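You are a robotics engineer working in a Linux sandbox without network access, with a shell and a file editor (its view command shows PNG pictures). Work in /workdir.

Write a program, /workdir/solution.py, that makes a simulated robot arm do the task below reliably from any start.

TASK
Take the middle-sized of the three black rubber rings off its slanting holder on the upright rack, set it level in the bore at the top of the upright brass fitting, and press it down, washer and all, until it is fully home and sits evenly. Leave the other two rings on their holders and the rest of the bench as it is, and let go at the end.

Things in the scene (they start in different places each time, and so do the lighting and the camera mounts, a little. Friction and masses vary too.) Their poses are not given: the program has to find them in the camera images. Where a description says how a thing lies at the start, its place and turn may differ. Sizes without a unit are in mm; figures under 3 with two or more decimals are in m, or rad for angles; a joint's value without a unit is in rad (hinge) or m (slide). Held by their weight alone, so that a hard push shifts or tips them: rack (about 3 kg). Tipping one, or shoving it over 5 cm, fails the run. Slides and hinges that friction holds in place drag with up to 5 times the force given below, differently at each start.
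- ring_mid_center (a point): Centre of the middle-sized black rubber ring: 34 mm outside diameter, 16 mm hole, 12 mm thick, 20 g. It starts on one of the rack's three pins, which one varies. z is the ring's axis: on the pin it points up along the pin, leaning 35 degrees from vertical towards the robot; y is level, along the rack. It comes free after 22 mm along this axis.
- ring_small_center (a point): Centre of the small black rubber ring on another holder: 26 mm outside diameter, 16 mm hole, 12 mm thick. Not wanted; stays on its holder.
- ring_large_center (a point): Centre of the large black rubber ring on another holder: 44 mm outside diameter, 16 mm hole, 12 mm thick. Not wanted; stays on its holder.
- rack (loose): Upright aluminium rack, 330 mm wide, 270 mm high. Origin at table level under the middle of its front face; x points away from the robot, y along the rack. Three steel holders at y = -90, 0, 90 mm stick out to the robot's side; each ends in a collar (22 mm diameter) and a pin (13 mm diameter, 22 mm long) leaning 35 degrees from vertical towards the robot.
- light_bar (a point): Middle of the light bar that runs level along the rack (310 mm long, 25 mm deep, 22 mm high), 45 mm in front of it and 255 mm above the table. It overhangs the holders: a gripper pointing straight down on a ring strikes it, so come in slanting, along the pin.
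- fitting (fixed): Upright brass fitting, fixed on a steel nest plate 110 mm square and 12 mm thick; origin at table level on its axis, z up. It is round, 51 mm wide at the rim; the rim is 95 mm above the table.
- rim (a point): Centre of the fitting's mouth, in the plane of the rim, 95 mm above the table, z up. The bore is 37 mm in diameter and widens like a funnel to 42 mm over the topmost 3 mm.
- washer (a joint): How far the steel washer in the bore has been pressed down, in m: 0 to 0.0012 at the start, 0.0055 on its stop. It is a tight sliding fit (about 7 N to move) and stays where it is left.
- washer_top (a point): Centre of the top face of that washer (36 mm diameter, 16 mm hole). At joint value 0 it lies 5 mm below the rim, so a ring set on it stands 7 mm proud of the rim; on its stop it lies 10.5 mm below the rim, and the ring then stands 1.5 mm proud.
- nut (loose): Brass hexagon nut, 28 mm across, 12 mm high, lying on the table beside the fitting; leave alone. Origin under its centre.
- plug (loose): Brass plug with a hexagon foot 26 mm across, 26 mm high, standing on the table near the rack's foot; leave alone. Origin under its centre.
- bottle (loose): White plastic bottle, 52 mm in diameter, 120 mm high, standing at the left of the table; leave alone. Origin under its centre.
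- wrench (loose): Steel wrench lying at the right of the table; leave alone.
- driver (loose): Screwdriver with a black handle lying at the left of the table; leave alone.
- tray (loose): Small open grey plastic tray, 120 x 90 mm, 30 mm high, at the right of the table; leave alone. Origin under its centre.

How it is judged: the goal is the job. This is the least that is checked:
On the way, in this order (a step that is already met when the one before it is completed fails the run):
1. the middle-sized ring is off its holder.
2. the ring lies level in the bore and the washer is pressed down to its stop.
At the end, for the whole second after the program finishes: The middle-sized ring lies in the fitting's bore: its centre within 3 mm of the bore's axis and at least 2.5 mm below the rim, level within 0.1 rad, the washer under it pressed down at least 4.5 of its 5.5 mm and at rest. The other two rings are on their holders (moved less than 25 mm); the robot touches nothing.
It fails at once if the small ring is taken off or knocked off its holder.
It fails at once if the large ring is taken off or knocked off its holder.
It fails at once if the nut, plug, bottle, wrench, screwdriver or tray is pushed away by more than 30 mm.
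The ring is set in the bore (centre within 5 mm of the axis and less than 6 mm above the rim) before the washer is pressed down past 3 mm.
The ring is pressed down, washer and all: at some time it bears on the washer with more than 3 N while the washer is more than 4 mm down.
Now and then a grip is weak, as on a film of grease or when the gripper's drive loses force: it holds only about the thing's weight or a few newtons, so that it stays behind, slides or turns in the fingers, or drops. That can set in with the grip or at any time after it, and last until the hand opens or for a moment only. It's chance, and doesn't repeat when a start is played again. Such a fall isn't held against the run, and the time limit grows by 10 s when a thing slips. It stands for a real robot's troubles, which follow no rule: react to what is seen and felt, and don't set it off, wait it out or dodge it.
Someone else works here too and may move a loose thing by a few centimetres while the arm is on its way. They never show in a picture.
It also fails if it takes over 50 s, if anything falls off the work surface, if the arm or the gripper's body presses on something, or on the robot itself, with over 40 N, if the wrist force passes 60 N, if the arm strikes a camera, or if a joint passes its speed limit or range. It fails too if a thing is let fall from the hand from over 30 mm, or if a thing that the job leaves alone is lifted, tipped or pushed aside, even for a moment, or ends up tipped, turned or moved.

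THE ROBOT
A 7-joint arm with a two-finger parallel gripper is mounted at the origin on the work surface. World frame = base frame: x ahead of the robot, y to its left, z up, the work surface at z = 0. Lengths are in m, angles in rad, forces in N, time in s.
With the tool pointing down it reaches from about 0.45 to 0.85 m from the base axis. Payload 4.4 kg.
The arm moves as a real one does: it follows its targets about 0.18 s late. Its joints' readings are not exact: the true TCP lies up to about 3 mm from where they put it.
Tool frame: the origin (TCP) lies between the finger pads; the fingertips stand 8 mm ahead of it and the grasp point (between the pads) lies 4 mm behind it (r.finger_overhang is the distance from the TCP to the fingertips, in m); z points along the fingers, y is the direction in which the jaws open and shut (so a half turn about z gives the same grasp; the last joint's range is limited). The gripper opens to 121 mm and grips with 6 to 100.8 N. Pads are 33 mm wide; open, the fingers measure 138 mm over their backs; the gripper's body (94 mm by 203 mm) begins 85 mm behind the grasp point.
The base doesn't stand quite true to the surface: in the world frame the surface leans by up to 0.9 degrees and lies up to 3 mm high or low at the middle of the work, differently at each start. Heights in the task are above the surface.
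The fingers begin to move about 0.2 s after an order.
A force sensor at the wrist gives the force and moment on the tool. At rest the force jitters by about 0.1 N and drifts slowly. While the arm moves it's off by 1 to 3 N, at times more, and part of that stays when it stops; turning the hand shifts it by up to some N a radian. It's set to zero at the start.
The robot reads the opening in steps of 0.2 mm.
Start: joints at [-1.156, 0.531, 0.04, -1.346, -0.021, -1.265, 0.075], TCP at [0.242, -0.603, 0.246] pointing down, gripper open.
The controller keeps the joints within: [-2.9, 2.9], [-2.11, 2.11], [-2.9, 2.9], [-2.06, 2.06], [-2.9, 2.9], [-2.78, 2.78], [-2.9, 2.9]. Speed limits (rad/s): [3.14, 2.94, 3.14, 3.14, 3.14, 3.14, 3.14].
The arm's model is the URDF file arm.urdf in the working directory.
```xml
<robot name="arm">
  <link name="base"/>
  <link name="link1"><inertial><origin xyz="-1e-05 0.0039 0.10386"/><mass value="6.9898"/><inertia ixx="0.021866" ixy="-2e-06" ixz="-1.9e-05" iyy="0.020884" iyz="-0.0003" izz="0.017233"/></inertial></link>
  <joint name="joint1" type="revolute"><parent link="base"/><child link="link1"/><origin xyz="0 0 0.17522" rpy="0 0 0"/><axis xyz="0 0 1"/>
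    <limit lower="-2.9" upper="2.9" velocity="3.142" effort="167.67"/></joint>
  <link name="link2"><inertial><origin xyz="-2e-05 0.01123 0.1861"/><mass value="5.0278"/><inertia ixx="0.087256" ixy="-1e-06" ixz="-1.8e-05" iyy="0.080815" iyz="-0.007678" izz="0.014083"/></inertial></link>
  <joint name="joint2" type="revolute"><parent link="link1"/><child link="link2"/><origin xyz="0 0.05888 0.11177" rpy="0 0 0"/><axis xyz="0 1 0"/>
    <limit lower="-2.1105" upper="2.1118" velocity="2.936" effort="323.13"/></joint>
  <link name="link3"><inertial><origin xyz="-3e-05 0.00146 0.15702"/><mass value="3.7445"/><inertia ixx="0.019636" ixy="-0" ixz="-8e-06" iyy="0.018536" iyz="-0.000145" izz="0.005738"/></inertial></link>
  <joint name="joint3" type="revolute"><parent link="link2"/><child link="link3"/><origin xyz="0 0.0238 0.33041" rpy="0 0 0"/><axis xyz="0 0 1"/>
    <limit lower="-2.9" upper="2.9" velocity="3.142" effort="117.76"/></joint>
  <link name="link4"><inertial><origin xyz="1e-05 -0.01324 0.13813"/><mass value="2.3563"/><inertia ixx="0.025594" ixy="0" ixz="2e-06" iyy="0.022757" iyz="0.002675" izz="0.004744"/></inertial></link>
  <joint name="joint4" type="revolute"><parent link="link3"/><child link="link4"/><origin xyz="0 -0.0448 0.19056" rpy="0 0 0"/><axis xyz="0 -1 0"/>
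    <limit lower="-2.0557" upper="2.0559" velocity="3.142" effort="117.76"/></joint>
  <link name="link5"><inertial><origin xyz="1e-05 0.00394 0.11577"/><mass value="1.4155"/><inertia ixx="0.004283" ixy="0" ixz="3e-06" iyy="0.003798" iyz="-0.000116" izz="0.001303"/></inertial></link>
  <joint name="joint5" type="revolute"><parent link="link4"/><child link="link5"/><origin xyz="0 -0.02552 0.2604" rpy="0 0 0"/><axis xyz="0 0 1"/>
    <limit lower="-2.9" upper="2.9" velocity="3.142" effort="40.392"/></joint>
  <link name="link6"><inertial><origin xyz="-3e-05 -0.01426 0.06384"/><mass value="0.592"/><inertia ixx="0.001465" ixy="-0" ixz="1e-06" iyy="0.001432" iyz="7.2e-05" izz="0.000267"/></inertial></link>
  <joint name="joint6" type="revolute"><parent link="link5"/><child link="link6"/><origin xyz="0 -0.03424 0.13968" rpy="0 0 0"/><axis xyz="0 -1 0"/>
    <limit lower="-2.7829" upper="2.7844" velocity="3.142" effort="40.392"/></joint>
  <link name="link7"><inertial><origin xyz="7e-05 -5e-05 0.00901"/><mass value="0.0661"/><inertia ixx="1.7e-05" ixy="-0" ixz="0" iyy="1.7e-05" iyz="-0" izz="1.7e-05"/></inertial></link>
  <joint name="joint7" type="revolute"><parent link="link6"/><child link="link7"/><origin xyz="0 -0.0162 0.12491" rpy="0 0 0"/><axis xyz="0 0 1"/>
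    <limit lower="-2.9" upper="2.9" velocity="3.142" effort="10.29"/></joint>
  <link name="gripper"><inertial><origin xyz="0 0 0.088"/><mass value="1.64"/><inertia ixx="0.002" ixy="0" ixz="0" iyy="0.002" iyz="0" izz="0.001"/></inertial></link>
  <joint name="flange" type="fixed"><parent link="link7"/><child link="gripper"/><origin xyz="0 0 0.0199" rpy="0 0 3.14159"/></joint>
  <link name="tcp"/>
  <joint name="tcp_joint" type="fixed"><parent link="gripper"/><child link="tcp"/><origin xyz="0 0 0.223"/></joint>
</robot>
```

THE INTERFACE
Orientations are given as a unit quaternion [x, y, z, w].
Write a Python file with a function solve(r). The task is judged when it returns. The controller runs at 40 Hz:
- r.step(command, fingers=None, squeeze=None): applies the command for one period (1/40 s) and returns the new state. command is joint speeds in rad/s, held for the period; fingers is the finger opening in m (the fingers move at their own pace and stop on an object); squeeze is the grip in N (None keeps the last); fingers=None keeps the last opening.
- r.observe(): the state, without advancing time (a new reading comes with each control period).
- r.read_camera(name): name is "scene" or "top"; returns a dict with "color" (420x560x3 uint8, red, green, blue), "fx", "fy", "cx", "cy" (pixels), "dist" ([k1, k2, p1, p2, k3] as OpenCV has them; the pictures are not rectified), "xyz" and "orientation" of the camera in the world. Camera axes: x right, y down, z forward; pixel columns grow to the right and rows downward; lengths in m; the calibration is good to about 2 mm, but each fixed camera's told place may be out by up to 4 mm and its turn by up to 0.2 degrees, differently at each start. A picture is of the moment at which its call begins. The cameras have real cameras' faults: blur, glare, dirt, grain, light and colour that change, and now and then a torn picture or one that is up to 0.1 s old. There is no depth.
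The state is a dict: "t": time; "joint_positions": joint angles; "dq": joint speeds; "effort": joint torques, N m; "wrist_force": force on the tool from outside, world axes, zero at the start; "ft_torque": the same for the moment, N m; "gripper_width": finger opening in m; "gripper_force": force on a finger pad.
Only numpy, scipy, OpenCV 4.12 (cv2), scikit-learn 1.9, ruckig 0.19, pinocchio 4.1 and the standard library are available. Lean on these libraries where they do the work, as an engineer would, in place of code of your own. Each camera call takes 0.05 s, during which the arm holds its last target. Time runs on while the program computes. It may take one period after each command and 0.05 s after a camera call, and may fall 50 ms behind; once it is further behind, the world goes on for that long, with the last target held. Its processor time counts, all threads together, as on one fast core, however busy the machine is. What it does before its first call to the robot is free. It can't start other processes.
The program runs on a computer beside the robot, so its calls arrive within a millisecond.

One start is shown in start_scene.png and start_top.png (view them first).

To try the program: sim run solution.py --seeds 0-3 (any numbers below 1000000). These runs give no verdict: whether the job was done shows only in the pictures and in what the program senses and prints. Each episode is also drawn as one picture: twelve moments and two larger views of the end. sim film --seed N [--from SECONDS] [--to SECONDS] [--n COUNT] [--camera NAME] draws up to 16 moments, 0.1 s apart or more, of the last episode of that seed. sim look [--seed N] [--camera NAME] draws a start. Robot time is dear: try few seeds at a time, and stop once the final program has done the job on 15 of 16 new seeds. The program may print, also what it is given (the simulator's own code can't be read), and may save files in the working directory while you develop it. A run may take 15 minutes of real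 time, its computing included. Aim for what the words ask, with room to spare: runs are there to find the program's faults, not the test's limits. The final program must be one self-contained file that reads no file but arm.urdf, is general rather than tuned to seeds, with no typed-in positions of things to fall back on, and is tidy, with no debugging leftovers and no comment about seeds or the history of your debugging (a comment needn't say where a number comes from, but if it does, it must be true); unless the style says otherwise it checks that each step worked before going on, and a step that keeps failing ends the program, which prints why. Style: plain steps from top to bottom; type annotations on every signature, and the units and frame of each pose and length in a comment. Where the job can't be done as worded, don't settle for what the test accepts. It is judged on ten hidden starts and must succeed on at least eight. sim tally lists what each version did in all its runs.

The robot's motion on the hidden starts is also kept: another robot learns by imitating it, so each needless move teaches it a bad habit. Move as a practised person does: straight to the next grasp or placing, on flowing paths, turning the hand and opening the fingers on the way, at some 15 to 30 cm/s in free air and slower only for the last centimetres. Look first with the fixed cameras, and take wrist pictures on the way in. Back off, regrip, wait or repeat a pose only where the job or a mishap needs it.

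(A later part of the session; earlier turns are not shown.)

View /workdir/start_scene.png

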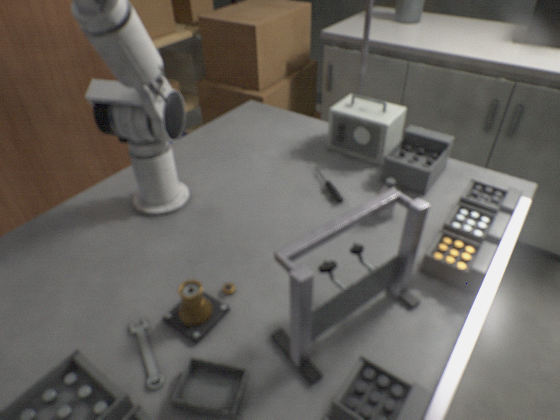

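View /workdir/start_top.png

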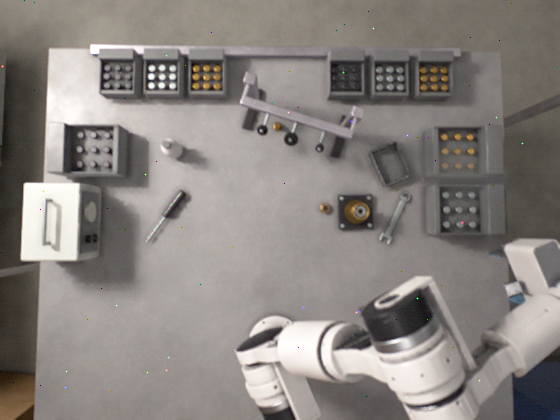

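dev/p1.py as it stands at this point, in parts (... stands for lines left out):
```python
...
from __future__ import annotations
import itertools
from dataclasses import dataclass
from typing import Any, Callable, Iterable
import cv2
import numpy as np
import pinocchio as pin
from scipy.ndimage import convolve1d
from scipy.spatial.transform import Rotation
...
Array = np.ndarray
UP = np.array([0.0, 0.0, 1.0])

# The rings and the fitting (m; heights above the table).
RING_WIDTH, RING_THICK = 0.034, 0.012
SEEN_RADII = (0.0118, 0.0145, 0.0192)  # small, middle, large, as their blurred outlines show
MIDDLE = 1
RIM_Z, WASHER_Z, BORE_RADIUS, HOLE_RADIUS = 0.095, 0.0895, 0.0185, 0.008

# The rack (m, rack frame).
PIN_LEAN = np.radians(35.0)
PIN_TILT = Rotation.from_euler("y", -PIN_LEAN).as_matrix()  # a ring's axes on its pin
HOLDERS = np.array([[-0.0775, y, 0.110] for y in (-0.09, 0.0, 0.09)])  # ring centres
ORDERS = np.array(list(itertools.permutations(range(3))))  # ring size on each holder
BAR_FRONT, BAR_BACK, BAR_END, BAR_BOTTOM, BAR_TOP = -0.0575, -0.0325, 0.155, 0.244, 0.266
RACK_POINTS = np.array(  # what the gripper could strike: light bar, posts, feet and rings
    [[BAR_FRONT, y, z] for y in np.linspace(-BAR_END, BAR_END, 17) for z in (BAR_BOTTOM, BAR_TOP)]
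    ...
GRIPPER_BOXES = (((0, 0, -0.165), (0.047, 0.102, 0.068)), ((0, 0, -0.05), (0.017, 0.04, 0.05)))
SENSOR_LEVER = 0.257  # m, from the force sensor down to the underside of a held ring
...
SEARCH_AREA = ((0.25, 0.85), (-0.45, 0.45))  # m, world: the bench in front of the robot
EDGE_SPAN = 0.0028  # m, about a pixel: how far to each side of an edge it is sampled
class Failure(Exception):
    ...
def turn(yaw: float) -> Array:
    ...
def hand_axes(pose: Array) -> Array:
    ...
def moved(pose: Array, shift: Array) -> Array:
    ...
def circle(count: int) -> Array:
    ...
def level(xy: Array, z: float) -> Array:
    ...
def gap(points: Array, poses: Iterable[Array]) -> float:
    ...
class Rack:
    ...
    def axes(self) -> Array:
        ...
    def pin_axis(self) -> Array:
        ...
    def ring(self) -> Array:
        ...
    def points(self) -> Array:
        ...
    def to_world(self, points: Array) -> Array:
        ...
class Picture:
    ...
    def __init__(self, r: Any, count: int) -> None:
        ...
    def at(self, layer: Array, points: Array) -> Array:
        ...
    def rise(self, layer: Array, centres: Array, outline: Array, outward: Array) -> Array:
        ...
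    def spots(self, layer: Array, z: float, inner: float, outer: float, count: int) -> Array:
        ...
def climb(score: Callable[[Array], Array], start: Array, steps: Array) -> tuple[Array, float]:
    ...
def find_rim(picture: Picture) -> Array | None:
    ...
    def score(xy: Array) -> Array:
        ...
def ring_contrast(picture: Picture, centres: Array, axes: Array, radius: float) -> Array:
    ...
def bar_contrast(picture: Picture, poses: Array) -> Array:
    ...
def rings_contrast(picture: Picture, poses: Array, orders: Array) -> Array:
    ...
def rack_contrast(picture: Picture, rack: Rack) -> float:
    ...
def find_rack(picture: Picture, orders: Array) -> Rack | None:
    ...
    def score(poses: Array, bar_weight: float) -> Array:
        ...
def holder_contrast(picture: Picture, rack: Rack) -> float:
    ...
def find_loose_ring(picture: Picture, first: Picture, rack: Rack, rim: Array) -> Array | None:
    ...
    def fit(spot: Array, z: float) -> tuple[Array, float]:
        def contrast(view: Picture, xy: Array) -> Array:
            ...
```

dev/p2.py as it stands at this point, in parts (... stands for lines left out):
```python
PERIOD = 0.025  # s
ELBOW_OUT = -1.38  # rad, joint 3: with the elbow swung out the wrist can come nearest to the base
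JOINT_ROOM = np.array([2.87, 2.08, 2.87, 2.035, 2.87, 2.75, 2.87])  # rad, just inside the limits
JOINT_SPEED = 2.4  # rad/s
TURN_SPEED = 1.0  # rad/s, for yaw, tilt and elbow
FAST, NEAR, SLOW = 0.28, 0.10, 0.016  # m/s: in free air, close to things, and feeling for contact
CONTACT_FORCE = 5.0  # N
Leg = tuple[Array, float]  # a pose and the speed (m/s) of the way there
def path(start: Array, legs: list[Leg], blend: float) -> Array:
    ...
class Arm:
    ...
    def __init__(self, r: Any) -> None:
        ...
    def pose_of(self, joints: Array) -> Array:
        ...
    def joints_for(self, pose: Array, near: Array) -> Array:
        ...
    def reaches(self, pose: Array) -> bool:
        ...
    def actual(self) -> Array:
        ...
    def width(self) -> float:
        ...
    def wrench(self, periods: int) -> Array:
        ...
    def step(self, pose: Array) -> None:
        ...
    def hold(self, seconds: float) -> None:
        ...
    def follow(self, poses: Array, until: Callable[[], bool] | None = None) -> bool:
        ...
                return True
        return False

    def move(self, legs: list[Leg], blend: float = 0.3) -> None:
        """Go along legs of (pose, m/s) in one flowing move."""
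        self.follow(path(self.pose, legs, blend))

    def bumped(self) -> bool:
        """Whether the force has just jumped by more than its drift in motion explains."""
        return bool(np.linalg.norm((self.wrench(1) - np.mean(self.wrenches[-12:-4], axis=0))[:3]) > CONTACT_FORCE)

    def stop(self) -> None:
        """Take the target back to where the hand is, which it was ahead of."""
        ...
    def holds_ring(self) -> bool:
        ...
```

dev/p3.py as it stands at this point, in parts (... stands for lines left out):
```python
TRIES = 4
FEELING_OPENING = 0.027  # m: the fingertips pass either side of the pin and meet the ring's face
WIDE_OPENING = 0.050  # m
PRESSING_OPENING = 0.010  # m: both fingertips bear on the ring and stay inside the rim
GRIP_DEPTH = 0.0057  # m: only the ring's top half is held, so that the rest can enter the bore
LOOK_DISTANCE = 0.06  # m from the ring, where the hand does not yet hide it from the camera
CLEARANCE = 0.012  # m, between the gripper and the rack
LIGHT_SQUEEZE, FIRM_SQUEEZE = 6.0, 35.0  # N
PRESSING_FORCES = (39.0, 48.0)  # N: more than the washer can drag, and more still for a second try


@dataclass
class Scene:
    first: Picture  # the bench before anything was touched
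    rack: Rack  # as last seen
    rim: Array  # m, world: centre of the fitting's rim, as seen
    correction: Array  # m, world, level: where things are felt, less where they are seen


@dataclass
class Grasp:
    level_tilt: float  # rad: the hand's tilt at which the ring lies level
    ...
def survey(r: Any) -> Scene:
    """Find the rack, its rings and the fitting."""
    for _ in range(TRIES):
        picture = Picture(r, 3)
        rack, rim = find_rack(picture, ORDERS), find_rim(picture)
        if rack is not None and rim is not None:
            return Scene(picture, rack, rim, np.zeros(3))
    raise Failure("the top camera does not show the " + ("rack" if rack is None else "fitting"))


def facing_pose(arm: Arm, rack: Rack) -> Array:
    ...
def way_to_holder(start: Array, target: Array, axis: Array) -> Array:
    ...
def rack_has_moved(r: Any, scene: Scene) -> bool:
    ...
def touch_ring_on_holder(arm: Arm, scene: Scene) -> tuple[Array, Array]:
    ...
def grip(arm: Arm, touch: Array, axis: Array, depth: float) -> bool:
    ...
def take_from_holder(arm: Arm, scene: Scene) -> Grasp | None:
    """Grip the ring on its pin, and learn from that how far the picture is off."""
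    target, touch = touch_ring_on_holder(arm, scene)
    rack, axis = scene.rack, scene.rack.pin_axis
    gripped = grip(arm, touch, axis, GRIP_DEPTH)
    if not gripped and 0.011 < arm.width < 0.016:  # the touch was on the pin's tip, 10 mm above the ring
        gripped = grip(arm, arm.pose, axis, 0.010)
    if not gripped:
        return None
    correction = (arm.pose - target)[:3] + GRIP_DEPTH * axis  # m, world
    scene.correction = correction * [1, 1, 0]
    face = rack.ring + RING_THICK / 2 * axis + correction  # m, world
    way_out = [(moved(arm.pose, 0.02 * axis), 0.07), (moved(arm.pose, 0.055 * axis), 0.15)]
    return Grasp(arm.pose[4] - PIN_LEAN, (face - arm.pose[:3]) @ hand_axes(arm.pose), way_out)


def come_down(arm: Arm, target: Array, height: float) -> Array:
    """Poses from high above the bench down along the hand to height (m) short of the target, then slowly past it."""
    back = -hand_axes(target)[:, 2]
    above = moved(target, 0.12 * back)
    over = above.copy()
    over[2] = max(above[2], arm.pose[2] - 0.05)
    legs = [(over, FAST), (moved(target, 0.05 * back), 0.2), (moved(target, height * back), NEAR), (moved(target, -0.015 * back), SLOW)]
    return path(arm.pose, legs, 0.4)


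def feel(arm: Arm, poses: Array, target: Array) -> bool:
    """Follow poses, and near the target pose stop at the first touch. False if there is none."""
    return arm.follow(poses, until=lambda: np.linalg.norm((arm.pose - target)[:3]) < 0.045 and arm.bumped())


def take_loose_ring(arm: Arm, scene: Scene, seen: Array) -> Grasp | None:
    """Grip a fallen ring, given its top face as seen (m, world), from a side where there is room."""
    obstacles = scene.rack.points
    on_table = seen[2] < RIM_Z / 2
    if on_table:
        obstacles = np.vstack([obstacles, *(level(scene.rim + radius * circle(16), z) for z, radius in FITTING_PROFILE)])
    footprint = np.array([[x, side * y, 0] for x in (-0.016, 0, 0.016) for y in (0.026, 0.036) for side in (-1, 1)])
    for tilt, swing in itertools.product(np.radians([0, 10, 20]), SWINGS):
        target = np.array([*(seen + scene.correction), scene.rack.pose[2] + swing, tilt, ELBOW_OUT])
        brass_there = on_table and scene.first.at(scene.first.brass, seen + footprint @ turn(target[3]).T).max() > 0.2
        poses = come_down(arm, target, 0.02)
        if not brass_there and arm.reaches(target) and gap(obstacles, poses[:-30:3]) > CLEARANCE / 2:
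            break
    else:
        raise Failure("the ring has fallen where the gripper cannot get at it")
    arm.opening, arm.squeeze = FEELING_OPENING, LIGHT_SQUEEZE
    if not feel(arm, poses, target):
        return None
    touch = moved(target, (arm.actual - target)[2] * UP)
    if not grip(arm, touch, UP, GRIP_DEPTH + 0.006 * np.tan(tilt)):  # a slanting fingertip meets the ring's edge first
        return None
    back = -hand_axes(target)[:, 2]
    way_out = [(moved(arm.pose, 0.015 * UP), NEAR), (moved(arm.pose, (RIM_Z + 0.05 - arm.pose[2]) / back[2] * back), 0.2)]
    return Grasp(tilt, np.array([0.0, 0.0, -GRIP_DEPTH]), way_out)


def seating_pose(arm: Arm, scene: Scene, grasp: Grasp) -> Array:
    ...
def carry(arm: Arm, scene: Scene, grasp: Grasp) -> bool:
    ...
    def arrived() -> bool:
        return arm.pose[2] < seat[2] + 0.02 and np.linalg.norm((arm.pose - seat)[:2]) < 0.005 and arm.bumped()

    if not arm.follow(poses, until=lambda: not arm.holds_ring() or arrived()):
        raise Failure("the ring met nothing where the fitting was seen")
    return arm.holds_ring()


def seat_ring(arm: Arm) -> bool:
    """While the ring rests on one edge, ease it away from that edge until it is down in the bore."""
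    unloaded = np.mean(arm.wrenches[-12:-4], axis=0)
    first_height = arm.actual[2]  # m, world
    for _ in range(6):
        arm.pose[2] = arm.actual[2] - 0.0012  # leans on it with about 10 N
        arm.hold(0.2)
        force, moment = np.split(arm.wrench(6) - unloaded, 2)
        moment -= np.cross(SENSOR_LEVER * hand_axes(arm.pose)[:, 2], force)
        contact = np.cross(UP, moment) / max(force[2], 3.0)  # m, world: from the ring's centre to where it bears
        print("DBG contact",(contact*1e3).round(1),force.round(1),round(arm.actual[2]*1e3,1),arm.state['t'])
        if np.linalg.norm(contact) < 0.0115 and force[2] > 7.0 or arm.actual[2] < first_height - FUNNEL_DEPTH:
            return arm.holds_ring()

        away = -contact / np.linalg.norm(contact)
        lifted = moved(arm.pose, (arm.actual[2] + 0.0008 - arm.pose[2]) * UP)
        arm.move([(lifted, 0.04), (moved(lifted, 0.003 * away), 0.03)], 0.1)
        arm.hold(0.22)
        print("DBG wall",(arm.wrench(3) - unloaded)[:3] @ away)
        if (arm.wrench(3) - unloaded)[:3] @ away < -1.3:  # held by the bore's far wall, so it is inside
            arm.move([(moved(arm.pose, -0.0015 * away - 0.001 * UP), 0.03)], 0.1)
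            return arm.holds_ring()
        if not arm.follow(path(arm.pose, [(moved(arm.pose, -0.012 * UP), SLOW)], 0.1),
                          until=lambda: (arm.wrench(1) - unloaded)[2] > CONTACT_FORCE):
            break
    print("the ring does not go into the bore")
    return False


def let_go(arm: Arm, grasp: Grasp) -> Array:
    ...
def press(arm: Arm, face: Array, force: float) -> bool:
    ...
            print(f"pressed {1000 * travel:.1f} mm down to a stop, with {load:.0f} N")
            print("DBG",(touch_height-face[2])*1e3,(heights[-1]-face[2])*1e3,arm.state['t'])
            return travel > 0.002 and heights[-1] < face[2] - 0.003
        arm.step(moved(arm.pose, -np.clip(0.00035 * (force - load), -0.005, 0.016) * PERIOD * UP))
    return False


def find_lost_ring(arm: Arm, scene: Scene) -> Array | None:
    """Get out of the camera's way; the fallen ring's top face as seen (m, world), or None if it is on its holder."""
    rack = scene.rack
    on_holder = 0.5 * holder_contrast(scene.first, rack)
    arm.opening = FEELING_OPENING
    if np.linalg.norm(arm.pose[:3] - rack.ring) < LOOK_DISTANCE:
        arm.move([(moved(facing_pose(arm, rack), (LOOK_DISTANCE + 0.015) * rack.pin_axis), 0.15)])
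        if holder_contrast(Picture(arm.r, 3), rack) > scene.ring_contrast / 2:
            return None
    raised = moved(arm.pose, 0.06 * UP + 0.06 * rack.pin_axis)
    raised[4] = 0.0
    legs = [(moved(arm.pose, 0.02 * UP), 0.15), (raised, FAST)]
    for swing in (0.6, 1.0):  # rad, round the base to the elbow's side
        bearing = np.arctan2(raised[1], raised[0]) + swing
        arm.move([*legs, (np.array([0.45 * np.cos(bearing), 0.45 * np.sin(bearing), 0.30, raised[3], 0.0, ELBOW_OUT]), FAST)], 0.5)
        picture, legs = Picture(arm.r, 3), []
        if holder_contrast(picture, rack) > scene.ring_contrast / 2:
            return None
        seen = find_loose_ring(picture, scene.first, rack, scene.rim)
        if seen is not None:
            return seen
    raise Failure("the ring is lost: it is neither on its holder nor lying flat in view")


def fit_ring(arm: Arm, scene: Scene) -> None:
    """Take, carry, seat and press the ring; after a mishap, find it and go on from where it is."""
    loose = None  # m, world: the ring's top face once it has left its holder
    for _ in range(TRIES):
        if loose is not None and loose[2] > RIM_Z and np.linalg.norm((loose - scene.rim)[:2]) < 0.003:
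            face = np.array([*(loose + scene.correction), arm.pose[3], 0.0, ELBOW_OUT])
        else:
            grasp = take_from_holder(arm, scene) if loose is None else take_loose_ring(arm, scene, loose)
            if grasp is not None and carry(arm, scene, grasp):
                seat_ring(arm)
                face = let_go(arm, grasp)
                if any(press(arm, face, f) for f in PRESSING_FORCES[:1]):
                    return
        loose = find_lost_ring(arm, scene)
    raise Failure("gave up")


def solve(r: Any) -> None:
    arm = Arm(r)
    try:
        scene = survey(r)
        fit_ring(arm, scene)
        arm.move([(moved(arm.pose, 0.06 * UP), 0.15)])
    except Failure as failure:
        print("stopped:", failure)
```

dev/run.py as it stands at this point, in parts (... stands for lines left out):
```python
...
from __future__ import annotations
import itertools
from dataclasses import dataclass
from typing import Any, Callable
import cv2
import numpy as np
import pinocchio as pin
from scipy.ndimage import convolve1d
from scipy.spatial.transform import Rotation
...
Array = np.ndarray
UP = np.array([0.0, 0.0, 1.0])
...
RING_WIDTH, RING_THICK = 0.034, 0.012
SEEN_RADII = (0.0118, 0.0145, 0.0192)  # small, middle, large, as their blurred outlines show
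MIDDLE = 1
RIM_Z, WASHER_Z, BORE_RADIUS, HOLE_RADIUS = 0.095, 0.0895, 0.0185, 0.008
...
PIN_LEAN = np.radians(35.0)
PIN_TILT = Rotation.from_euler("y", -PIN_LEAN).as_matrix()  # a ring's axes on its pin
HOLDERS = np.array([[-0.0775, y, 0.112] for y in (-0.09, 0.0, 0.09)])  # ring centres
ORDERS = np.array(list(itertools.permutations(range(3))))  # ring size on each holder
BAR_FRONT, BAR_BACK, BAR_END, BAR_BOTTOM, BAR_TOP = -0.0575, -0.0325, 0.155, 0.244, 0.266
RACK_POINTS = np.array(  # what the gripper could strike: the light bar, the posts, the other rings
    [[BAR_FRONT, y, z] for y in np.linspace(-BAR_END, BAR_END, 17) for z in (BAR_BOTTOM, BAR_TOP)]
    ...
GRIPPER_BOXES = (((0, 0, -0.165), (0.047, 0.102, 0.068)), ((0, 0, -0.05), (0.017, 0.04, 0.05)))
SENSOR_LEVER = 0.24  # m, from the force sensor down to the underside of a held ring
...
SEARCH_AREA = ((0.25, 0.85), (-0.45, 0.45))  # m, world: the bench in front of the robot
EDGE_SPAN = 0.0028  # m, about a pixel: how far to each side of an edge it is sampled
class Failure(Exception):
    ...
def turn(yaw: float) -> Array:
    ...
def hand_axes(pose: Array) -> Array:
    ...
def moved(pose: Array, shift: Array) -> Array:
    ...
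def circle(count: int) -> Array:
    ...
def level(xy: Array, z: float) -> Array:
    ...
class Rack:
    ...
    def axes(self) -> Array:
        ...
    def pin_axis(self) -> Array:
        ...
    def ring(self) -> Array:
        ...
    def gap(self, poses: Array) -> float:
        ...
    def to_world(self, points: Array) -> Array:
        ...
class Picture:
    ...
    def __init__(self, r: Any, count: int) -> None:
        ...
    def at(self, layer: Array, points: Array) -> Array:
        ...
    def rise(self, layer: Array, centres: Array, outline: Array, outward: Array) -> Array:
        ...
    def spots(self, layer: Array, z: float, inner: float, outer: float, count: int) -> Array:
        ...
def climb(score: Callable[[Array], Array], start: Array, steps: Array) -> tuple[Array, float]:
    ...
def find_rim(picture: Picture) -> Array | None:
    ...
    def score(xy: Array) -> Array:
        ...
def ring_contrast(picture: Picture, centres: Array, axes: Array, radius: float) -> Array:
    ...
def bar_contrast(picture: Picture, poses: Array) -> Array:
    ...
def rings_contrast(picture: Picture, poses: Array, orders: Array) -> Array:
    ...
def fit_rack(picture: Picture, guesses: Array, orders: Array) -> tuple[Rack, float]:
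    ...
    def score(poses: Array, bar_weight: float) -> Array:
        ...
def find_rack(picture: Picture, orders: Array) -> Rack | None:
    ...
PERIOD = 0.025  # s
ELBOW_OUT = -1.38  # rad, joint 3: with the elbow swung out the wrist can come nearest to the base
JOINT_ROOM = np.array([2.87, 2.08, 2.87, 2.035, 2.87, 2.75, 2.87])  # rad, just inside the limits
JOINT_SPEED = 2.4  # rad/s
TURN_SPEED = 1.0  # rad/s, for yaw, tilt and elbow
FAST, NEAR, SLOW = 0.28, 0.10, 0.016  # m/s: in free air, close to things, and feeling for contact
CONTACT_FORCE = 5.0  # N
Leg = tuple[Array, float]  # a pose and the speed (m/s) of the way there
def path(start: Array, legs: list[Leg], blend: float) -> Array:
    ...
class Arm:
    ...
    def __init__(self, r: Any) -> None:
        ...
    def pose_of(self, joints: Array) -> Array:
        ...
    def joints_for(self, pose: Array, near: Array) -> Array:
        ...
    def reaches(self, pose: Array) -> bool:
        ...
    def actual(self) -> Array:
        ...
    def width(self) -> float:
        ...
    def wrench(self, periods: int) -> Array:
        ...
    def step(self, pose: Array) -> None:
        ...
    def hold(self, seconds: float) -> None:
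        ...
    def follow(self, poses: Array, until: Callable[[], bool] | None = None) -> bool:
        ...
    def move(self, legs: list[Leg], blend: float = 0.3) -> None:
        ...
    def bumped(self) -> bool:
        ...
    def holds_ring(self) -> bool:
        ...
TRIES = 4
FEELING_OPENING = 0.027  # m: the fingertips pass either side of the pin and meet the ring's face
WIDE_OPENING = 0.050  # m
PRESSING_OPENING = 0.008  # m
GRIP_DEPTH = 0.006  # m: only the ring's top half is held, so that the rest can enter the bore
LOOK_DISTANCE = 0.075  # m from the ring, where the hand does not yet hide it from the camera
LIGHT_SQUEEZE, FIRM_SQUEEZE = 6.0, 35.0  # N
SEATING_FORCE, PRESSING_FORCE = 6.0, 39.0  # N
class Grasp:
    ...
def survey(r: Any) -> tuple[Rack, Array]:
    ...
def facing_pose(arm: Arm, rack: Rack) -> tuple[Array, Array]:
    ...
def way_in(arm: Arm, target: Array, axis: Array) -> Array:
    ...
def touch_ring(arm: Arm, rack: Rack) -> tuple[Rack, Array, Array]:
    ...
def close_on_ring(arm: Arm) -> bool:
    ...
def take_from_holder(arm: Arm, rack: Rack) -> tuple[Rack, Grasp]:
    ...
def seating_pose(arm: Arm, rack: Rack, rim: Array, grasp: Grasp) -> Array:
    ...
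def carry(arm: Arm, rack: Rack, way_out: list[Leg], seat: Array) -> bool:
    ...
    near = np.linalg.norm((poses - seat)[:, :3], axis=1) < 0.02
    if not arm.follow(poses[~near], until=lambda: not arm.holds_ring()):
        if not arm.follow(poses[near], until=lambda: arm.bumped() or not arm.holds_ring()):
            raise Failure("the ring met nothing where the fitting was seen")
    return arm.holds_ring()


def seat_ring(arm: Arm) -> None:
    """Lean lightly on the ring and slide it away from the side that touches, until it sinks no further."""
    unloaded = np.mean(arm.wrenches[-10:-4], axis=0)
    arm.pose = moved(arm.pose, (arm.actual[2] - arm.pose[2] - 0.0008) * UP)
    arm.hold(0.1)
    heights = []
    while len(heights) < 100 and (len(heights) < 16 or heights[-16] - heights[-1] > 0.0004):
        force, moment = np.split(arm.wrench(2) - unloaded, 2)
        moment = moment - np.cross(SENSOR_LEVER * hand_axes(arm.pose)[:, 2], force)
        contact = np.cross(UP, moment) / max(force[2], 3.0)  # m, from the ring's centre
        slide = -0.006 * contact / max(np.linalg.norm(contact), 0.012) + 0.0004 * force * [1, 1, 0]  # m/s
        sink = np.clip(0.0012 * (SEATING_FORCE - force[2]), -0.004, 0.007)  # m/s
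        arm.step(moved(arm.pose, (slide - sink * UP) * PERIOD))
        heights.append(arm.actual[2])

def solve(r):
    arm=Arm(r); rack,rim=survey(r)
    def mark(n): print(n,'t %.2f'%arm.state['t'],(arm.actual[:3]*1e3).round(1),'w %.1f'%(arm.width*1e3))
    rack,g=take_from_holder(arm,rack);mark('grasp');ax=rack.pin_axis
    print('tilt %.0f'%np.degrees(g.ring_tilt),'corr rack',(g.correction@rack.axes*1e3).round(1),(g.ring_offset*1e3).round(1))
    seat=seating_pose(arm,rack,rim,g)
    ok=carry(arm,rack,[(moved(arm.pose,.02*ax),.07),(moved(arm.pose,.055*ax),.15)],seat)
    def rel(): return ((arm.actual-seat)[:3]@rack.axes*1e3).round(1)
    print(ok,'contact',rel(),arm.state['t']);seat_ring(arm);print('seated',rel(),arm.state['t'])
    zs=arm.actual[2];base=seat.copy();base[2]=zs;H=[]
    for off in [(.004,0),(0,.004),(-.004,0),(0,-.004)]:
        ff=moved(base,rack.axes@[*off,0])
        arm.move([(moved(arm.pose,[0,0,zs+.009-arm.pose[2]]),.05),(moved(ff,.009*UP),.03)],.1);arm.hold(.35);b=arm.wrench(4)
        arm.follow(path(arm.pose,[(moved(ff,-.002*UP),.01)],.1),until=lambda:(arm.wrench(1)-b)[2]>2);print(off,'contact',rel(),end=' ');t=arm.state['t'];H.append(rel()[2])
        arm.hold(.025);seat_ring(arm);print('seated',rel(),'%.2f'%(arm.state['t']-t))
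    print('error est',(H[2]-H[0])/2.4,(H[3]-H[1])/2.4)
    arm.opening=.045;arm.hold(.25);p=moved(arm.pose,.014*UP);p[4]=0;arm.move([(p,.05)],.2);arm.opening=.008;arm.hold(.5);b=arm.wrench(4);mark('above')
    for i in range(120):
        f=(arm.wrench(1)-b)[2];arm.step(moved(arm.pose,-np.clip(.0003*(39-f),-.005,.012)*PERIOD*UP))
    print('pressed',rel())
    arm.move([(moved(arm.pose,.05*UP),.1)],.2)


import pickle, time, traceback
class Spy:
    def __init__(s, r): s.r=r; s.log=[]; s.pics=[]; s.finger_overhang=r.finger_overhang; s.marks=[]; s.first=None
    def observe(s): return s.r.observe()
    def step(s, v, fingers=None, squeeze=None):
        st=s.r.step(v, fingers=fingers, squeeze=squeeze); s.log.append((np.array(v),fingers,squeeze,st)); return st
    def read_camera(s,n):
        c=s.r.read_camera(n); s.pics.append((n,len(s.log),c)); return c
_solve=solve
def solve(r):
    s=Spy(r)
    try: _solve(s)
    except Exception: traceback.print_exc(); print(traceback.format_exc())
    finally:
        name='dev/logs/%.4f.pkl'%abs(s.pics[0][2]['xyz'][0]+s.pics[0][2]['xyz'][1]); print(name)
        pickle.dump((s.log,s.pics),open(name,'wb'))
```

```bash
cd /workdir/dev; python - <<'E'
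s=open('p1.py').read()
s=s.replace('''0.0185, 0.008
''','''0.0185, 0.008
FUNNEL_DEPTH = 0.003
FITTING_PROFILE = ((0.02, 0.04), (0.045, 0.035), (0.07, 0.028), (RIM_Z, 0.026))  # height, outer radius
''',1)
open('p1.py','w').write(s)
s=open('p2.py').read()
a=s.index('    def bumped');b=s.index('    def stop')
s=s[:a]+'''    def before_contact(self) -> Array:
        """Force (N) and moment (N m) in world axes a moment ago: the zero for a contact just felt."""
        return np.mean(self.wrenches[-12:-4], axis=0)

    def jolt(self) -> Array:
        """The force that has just come on (N, world)."""
        return (self.wrench(1) - self.before_contact())[:3]

    def bumped(self) -> bool:
        """Whether the force has just jumped by more than its drift in motion explains."""
        return bool(np.linalg.norm(self.jolt()) > CONTACT_FORCE)

'''+s[b:]
open('p2.py','w').write(s)
s=open('p3.py').read()
s=s.replace("np.mean(arm.wrenches[-12:-4], axis=0)","arm.before_contact()")
s=s.replace("PRESSING_FORCES = (39.0, 48.0)  # N: more than the washer can drag, and more still for a second try\n","""PRESSING_FORCE, HARDER_FORCE = 39.0, 48.0  # N: more than the washer can drag, and for a second try
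LEAST_TRAVEL = 0.002  # m that the washer still has to slide once the ring has been leant on it
SWINGS = np.radians([0, 15, -15, 30, -30, 50, -50, 70, -70, 90])  # other headings to try for room
""")
s=s.replace("    rim: Array  # m, world: centre","    ring_contrast: float  # how well the middle-sized ring showed on its holder\n    rim: Array  # m, world: centre").replace("Scene(picture, rack, rim,","Scene(picture, rack, holder_contrast(picture, rack), rim,")
s=s.replace("    on_holder = 0.5 * holder_contrast(scene.first, rack)\n","")
a=s.index('def seat_ring');b=s.index('def find_lost_ring');c=s.index('def fit_ring')
s=s[:a]+'''def seat_ring(arm: Arm) -> None:
    """While the ring rests on one edge, ease it away from that edge until it is down in the bore."""
    unloaded = arm.before_contact()
    first_height = arm.actual[2]  # m, world
    for _ in range(TRIES):
        arm.step(moved(arm.pose, (arm.actual[2] - 0.0012 - arm.pose[2]) * UP))  # leans on it with about 10 N
        arm.hold(0.175)
        force, moment = np.split(arm.wrench(6) - unloaded, 2)
        moment -= np.cross(SENSOR_LEVER * hand_axes(arm.pose)[:, 2], force)
        contact = np.cross(UP, moment) / max(force[2], 3.0)  # m, world: from the ring's centre to where it bears
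        print("DBG contact",(contact*1e3).round(1),force.round(1),round(arm.actual[2]*1e3,1),arm.state['t'])
        bears_evenly = force[2] > 7.0 and np.linalg.norm(contact) < 0.0115
        if bears_evenly or arm.actual[2] < first_height - FUNNEL_DEPTH or not arm.holds_ring():
            return

        away = -contact / np.linalg.norm(contact)
        lifted = moved(arm.pose, (arm.actual[2] + 0.0008 - arm.pose[2]) * UP)
        arm.move([(lifted, 0.04), (moved(lifted, 0.003 * away), 0.03)], 0.1)
        arm.hold(0.22)
        print("DBG wall",(arm.wrench(3) - unloaded)[:3] @ away)
        if (arm.wrench(3) - unloaded)[:3] @ away < -1.3:  # N: it has met the bore's far wall, so it is inside
            arm.move([(moved(arm.pose, -0.0015 * away - 0.001 * UP), 0.03)], 0.1)
            return
        arm.follow(path(arm.pose, [(moved(arm.pose, -0.01 * UP), SLOW)], 0.1),
                   until=lambda: (arm.wrench(1) - unloaded)[2] > CONTACT_FORCE)
    print("the ring still rests on one edge")


def let_go(arm: Arm, grasp: Grasp) -> float:
    """Open the fingers and stand the hand upright just above the ring; the height of its top face (m, world)."""
    arm.step(moved(arm.pose, (arm.actual[2] - arm.pose[2]) * UP))
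    face = arm.pose[:3] + hand_axes(arm.pose) @ grasp.offset  # m, world
    arm.opening = RING_WIDTH + 0.008
    arm.hold(0.15)
    arm.move([(np.array([*(face + 0.006 * UP), arm.pose[3], 0.0, ELBOW_OUT]), 0.06)], 0.15)
    return face[2]


def press(arm: Arm, face_height: float, force: float) -> bool:
    """Press on the ring's face (height in m, world) with force (N). True if the washer slid down to a stop."""
    arm.opening = PRESSING_OPENING
    arm.hold(0.25)
    unloaded, start, heights = arm.wrench(4), -np.inf, []  # heights in m, world
    while len(heights) < 8 / PERIOD and arm.actual[2] > face_height - 0.018:
        load = (arm.wrench(1) - unloaded)[2]  # N
        heights.append(arm.actual[2])
        if load > 3.0:
            start = max(start, min(heights[-1], face_height))
        if load > force - 3.5 and heights[-10:][0] - heights[-1] < 0.0001:
            print(f"pressed the ring {1000 * (start - heights[-1]):.1f} mm down to a stop, with {load:.0f} N")
            print("DBG",(start-face_height)*1e3,(heights[-1])*1e3,arm.state['t'])
            return start - heights[-1] > LEAST_TRAVEL
        arm.step(moved(arm.pose, -np.clip(0.00035 * (force - load), -0.005, SLOW) * PERIOD * UP))
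    print("the fingertips found no ring to press")
    return False


def press_again(arm: Arm, scene: Scene, seen: Array) -> None:
    """Press harder on a ring that lies in the bore, given its top face as seen (m, world)."""
    target = np.array([*(seen + scene.correction), arm.pose[3], 0.0, ELBOW_OUT])
    arm.opening = PRESSING_OPENING
    arm.move(way_down(arm.pose, target, 0.015), 0.4)
    if not press(arm, target[2] + 0.005, HARDER_FORCE):
        raise Failure("the ring lies in the bore, but the washer was not felt to slide home")


'''+s[b:c]+'''def fit_ring(arm: Arm, scene: Scene) -> None:
    """Take, carry, seat and press the ring; after a mishap, find it and go on from where it lies."""
    loose = None  # m, world: the top face of the ring as seen, if it has been lost off its holder
    for _ in range(TRIES):
        grasp = take_from_holder(arm, scene) if loose is None else take_loose_ring(arm, scene, loose)
        if grasp is not None and carry(arm, scene, grasp):
            seat_ring(arm)
            face_height = let_go(arm, grasp)
            if press(arm, face_height, PRESSING_FORCE):
                return
        print("the ring is not where it should be; looking for it")
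        loose = find_lost_ring(arm, scene)
        if loose is not None and np.linalg.norm((loose - scene.rim)[:2]) < 0.003:
            press_again(arm, scene, loose)
            return
    raise Failure(f"the ring is still not home after {TRIES} tries")


def solve(r: Any) -> None:
    """Do the job, or print why it could not be done."""
    arm = Arm(r)
    try:
        fit_ring(arm, survey(r))
        print("done: the ring is home")
    except Failure as failure:
        print("stopped:", failure)
    if arm.state["t"] > 0:
        arm.move([(moved(arm.pose, -0.06 * hand_axes(arm.pose)[:, 2]), 0.15)])
'''
a=s.index('def come_down');b=s.index('def take_loose_ring')
s=s[:a]+'''def way_down(start: Array, target: Array, height: float) -> list[Leg]:
    """Legs from a start high above the bench down along the hand, to height (m) short of the target pose."""
    back = -hand_axes(target)[:, 2]
    over = moved(target, 0.12 * back)
    over[2] = max(over[2], start[2] - 0.08)
    return [(over, FAST), (moved(target, 0.05 * back), 0.2), (moved(target, height * back), NEAR)]


'''+s[b:]
s=s.replace('''        poses = come_down(arm, target, 0.02)
        if not brass_there and arm.reaches(target) and gap(obstacles, poses[:-30:3]) > CLEARANCE / 2:
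            break''','''        legs = way_down(arm.pose, target, 0.02)
        if not brass_there and gap(obstacles, [*np.linspace(legs[0][0], target, 8)]) > CLEARANCE / 2 and arm.reaches(target):
            break''').replace('''    if not feel(arm, poses, target):
        return None''','''    poses = path(arm.pose, [*legs, (moved(target, -0.015 * UP), SLOW)], 0.4)
    if not arm.follow(poses, until=lambda: arm.pose[2] < target[2] + 0.04 and arm.bumped()):
        return None''')
s=s.replace("    scene.correction = correction *","    print('DBG corr',(correction@rack.axes*1e3).round(1),round(np.degrees(arm.pose[4])),arm.state['t'])\n    scene.correction = correction *")
open('p3.py','w').write(s)
E
cat p1.py p2.py p3.py log.py > run.py; cd ..; sim run dev/run.py --seeds 5,1,119,127,131
```

```text
seed 5: ran (16.9 s)
  peaks (forces smoothed over 0.04 s; joint_speed as a share of its limit): {'wrist_N': 39.7, 'joint_speed': 0.42}
  printed:
    DBG corr [ 0.8  0.  -1.2] 28 6.4
    DBG contact [19.   1.1 -0. ] [-0.9 -0.7  4.4] 96.8 10.15
    DBG wall 0.10764059232565182
    DBG contact [ 2.3 13.9 -0. ] [ 1.4 -3.   8.2] 95.8 11.2
    DBG wall -0.002154440435709831
    DBG contact [13.6  3.4 -0. ] [ 1.3  3.6 19.3] 92.6 12.425
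    pressed the ring 5.4 mm down to a stop, with 38 N
    DBG -0.20290472794369518 92.76375720659912 14.875
    done: the ring is home
    dev/logs/0.3969.pkl
seed 1: ran (43.38 s)
  peaks (forces smoothed over 0.04 s; joint_speed as a share of its limit): {'wrist_N': 38.73, 'joint_speed': 0.47}
  printed:
    the fingers closed to 12 mm, which is not the ring's width
    DBG corr [ 2.1 -3.  -3. ] 35 6.75
    DBG contact [-4.2  8.9  0. ] [-1.7  2.9 17.7] 98.8 9.5
    pressed the ring -0.0 mm down to a stop, with 37 N
    DBG 0.0 104.56499952565123 11.6
    the ring is not where it should be; looking for it
    DBG contact [24.1  1.  -0. ] [-3.1 -2.4 -5.5] 97.0 19.675
    DBG wall 0.2203227884612804
    DBG contact [-10.4   0.6   0. ] [ 1.2  0.3 10.8] 95.8 20.825
    pressed the ring -2.9 mm down to a stop, with 38 N
    DBG 0.0 104.41404423551681 22.675
    the ring is not where it should be; looking for it
    the fingers closed to 0 mm, which is not the ring's width
    the ring is not where it should be; looking for it
    the fingers closed to 23 mm, which is not the ring's width
    the ring is not where it should be; looking for it
    stopped: the ring is still not home after 4 tries
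    dev/logs/0.4118.pkl
seed 119: ran (14.22 s)
  peaks (forces smoothed over 0.04 s; joint_speed as a share of its limit): {'wrist_N': 40.96, 'joint_speed': 0.36}
  printed:
    DBG corr [-0.5 -2.8  0.8] 17 5.9
    DBG contact [ 4.9 12.8 -0. ] [ 0.8 -2.3  5. ] 102.1 8.225
    DBG wall -0.0373008790049397
    DBG contact [-12.7   1.1   0. ] [4.3 0.4 7.6] 98.7 9.4
    pressed the ring 5.9 mm down to a stop, with 39 N
    DBG -4.305861374106504 95.01822443531705 12.2
    done: the ring is home
    dev/logs/0.4005.pkl
seed 127: ran (14.02 s)
  peaks (forces smoothed over 0.04 s; joint_speed as a share of its limit): {'wrist_N': 40.43, 'joint_speed': 0.39}
  printed:
    DBG corr [-0.1 -2.8  0.1] 15 6.175
    DBG contact [ 1.   3.7 -0. ] [ 0.9  0.  10.7] 96.6 9.175
    pressed the ring 5.1 mm down to a stop, with 39 N
    DBG -5.2011119968381205 92.87496444022896 11.975
    done: the ring is home
    dev/logs/0.4026.pkl
seed 131: ran (14.87 s)
  peaks (forces smoothed over 0.04 s; joint_speed as a share of its limit): {'wrist_N': 37.94, 'joint_speed': 0.38}
  printed:
    DBG corr [-0.1  0.   0.2] 14 5.65
    DBG contact [13.3 -1.6  0. ] [ 2.2  3.4 11.4] 98.7 9.2
    DBG wall -7.6875122751793565
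    pressed the ring 5.3 mm down to a stop, with 36 N
    DBG -4.073208864214889 95.35308505316553 12.85
    done: the ring is home
    dev/logs/0.3824.pkl
seed 1 drawn, picture: /workdir/pics/film_17_1.png
seed 5 drawn, picture: /workdir/pics/film_17_5.png
seed 119 drawn, picture: /workdir/pics/film_17_119.png
seed 127 drawn, picture: /workdir/pics/film_17_127.png
seed 131 drawn, picture: /workdir/pics/film_17_131.png
5 run
```

View /workdir/pics/film_17_1.png

```bash
cd /workdir/dev; cat p1.py p2.py p3.py > m.py; python pl.py 0.4118 3 13; python - <<'E'
import pickle,cv2,numpy as np
L,P=pickle.load(open('logs/0.4118.pkl','rb'));print([(n,i) for n,i,c in P])
I=[cv2.resize(P[i][2]['color'][...,::-1][110:230,210:350],None,fx=4,fy=4,interpolation=cv2.INTER_CUBIC) for i in (0,3,5,8,11,14)]
cv2.imwrite('/tmp/b.png',np.vstack([np.hstack(I[:3]),np.hstack(I[3:])]))
E
cd ..; sim film --seed 1 --from 4.5 --to 12 --n 16
```

View /tmp/a.png

View /tmp/b.png

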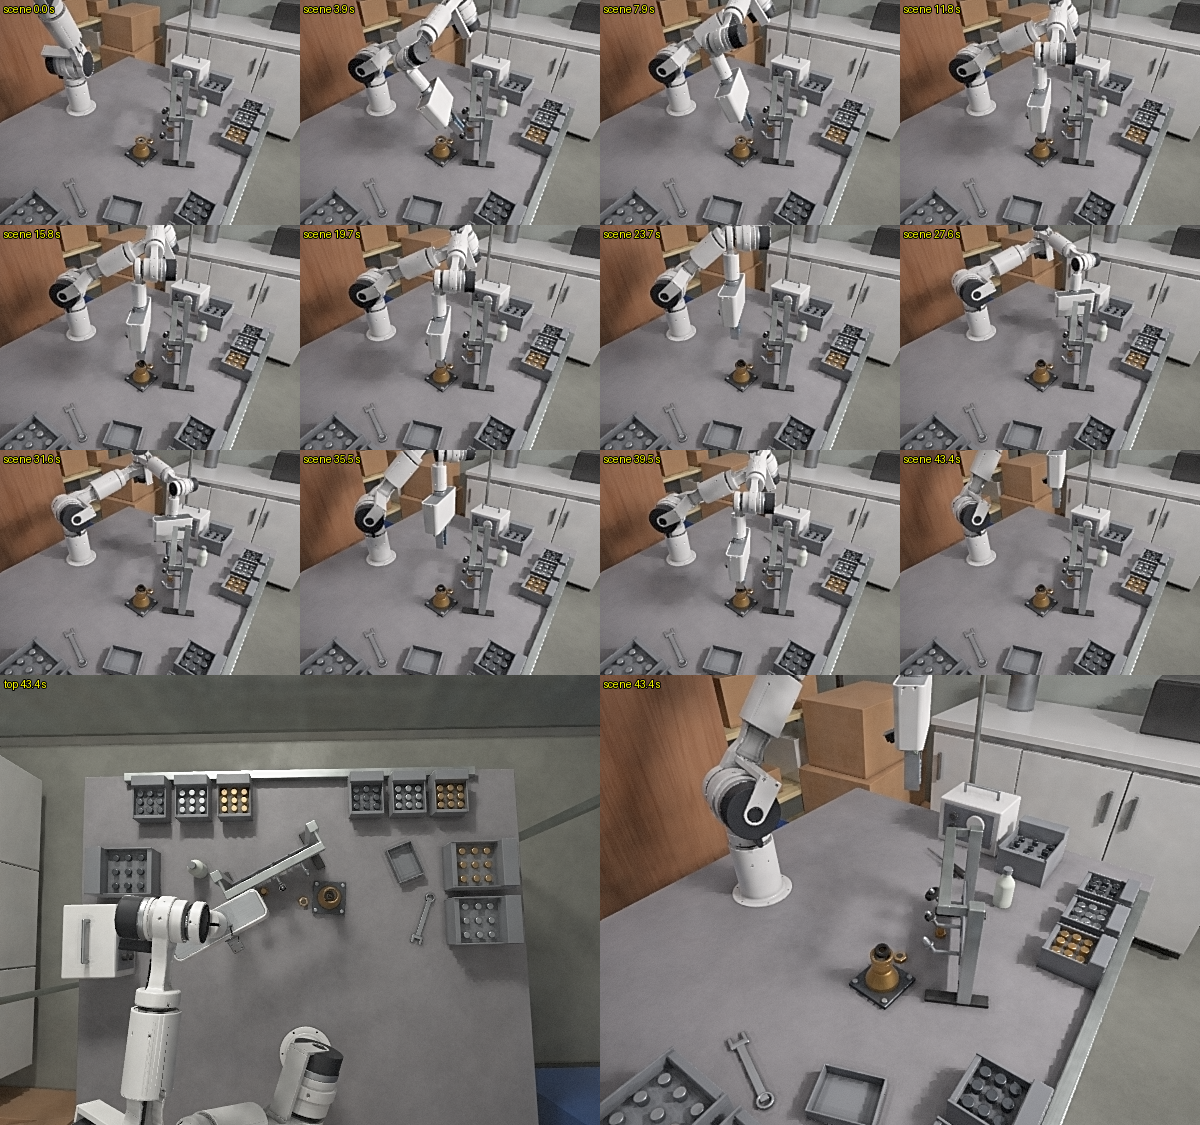

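```text
[('top', 0), ('top', 0), ('top', 0), ('top', 116), ('top', 539), ('top', 539), ('top', 539), ('top', 976), ('top', 976), ('top', 976), ('top', 1309), ('top', 1309), ('top', 1309), ('top', 1621), ('top', 1621), ('top', 1621)]
picture: /workdir/pics/part_0_1.png
```

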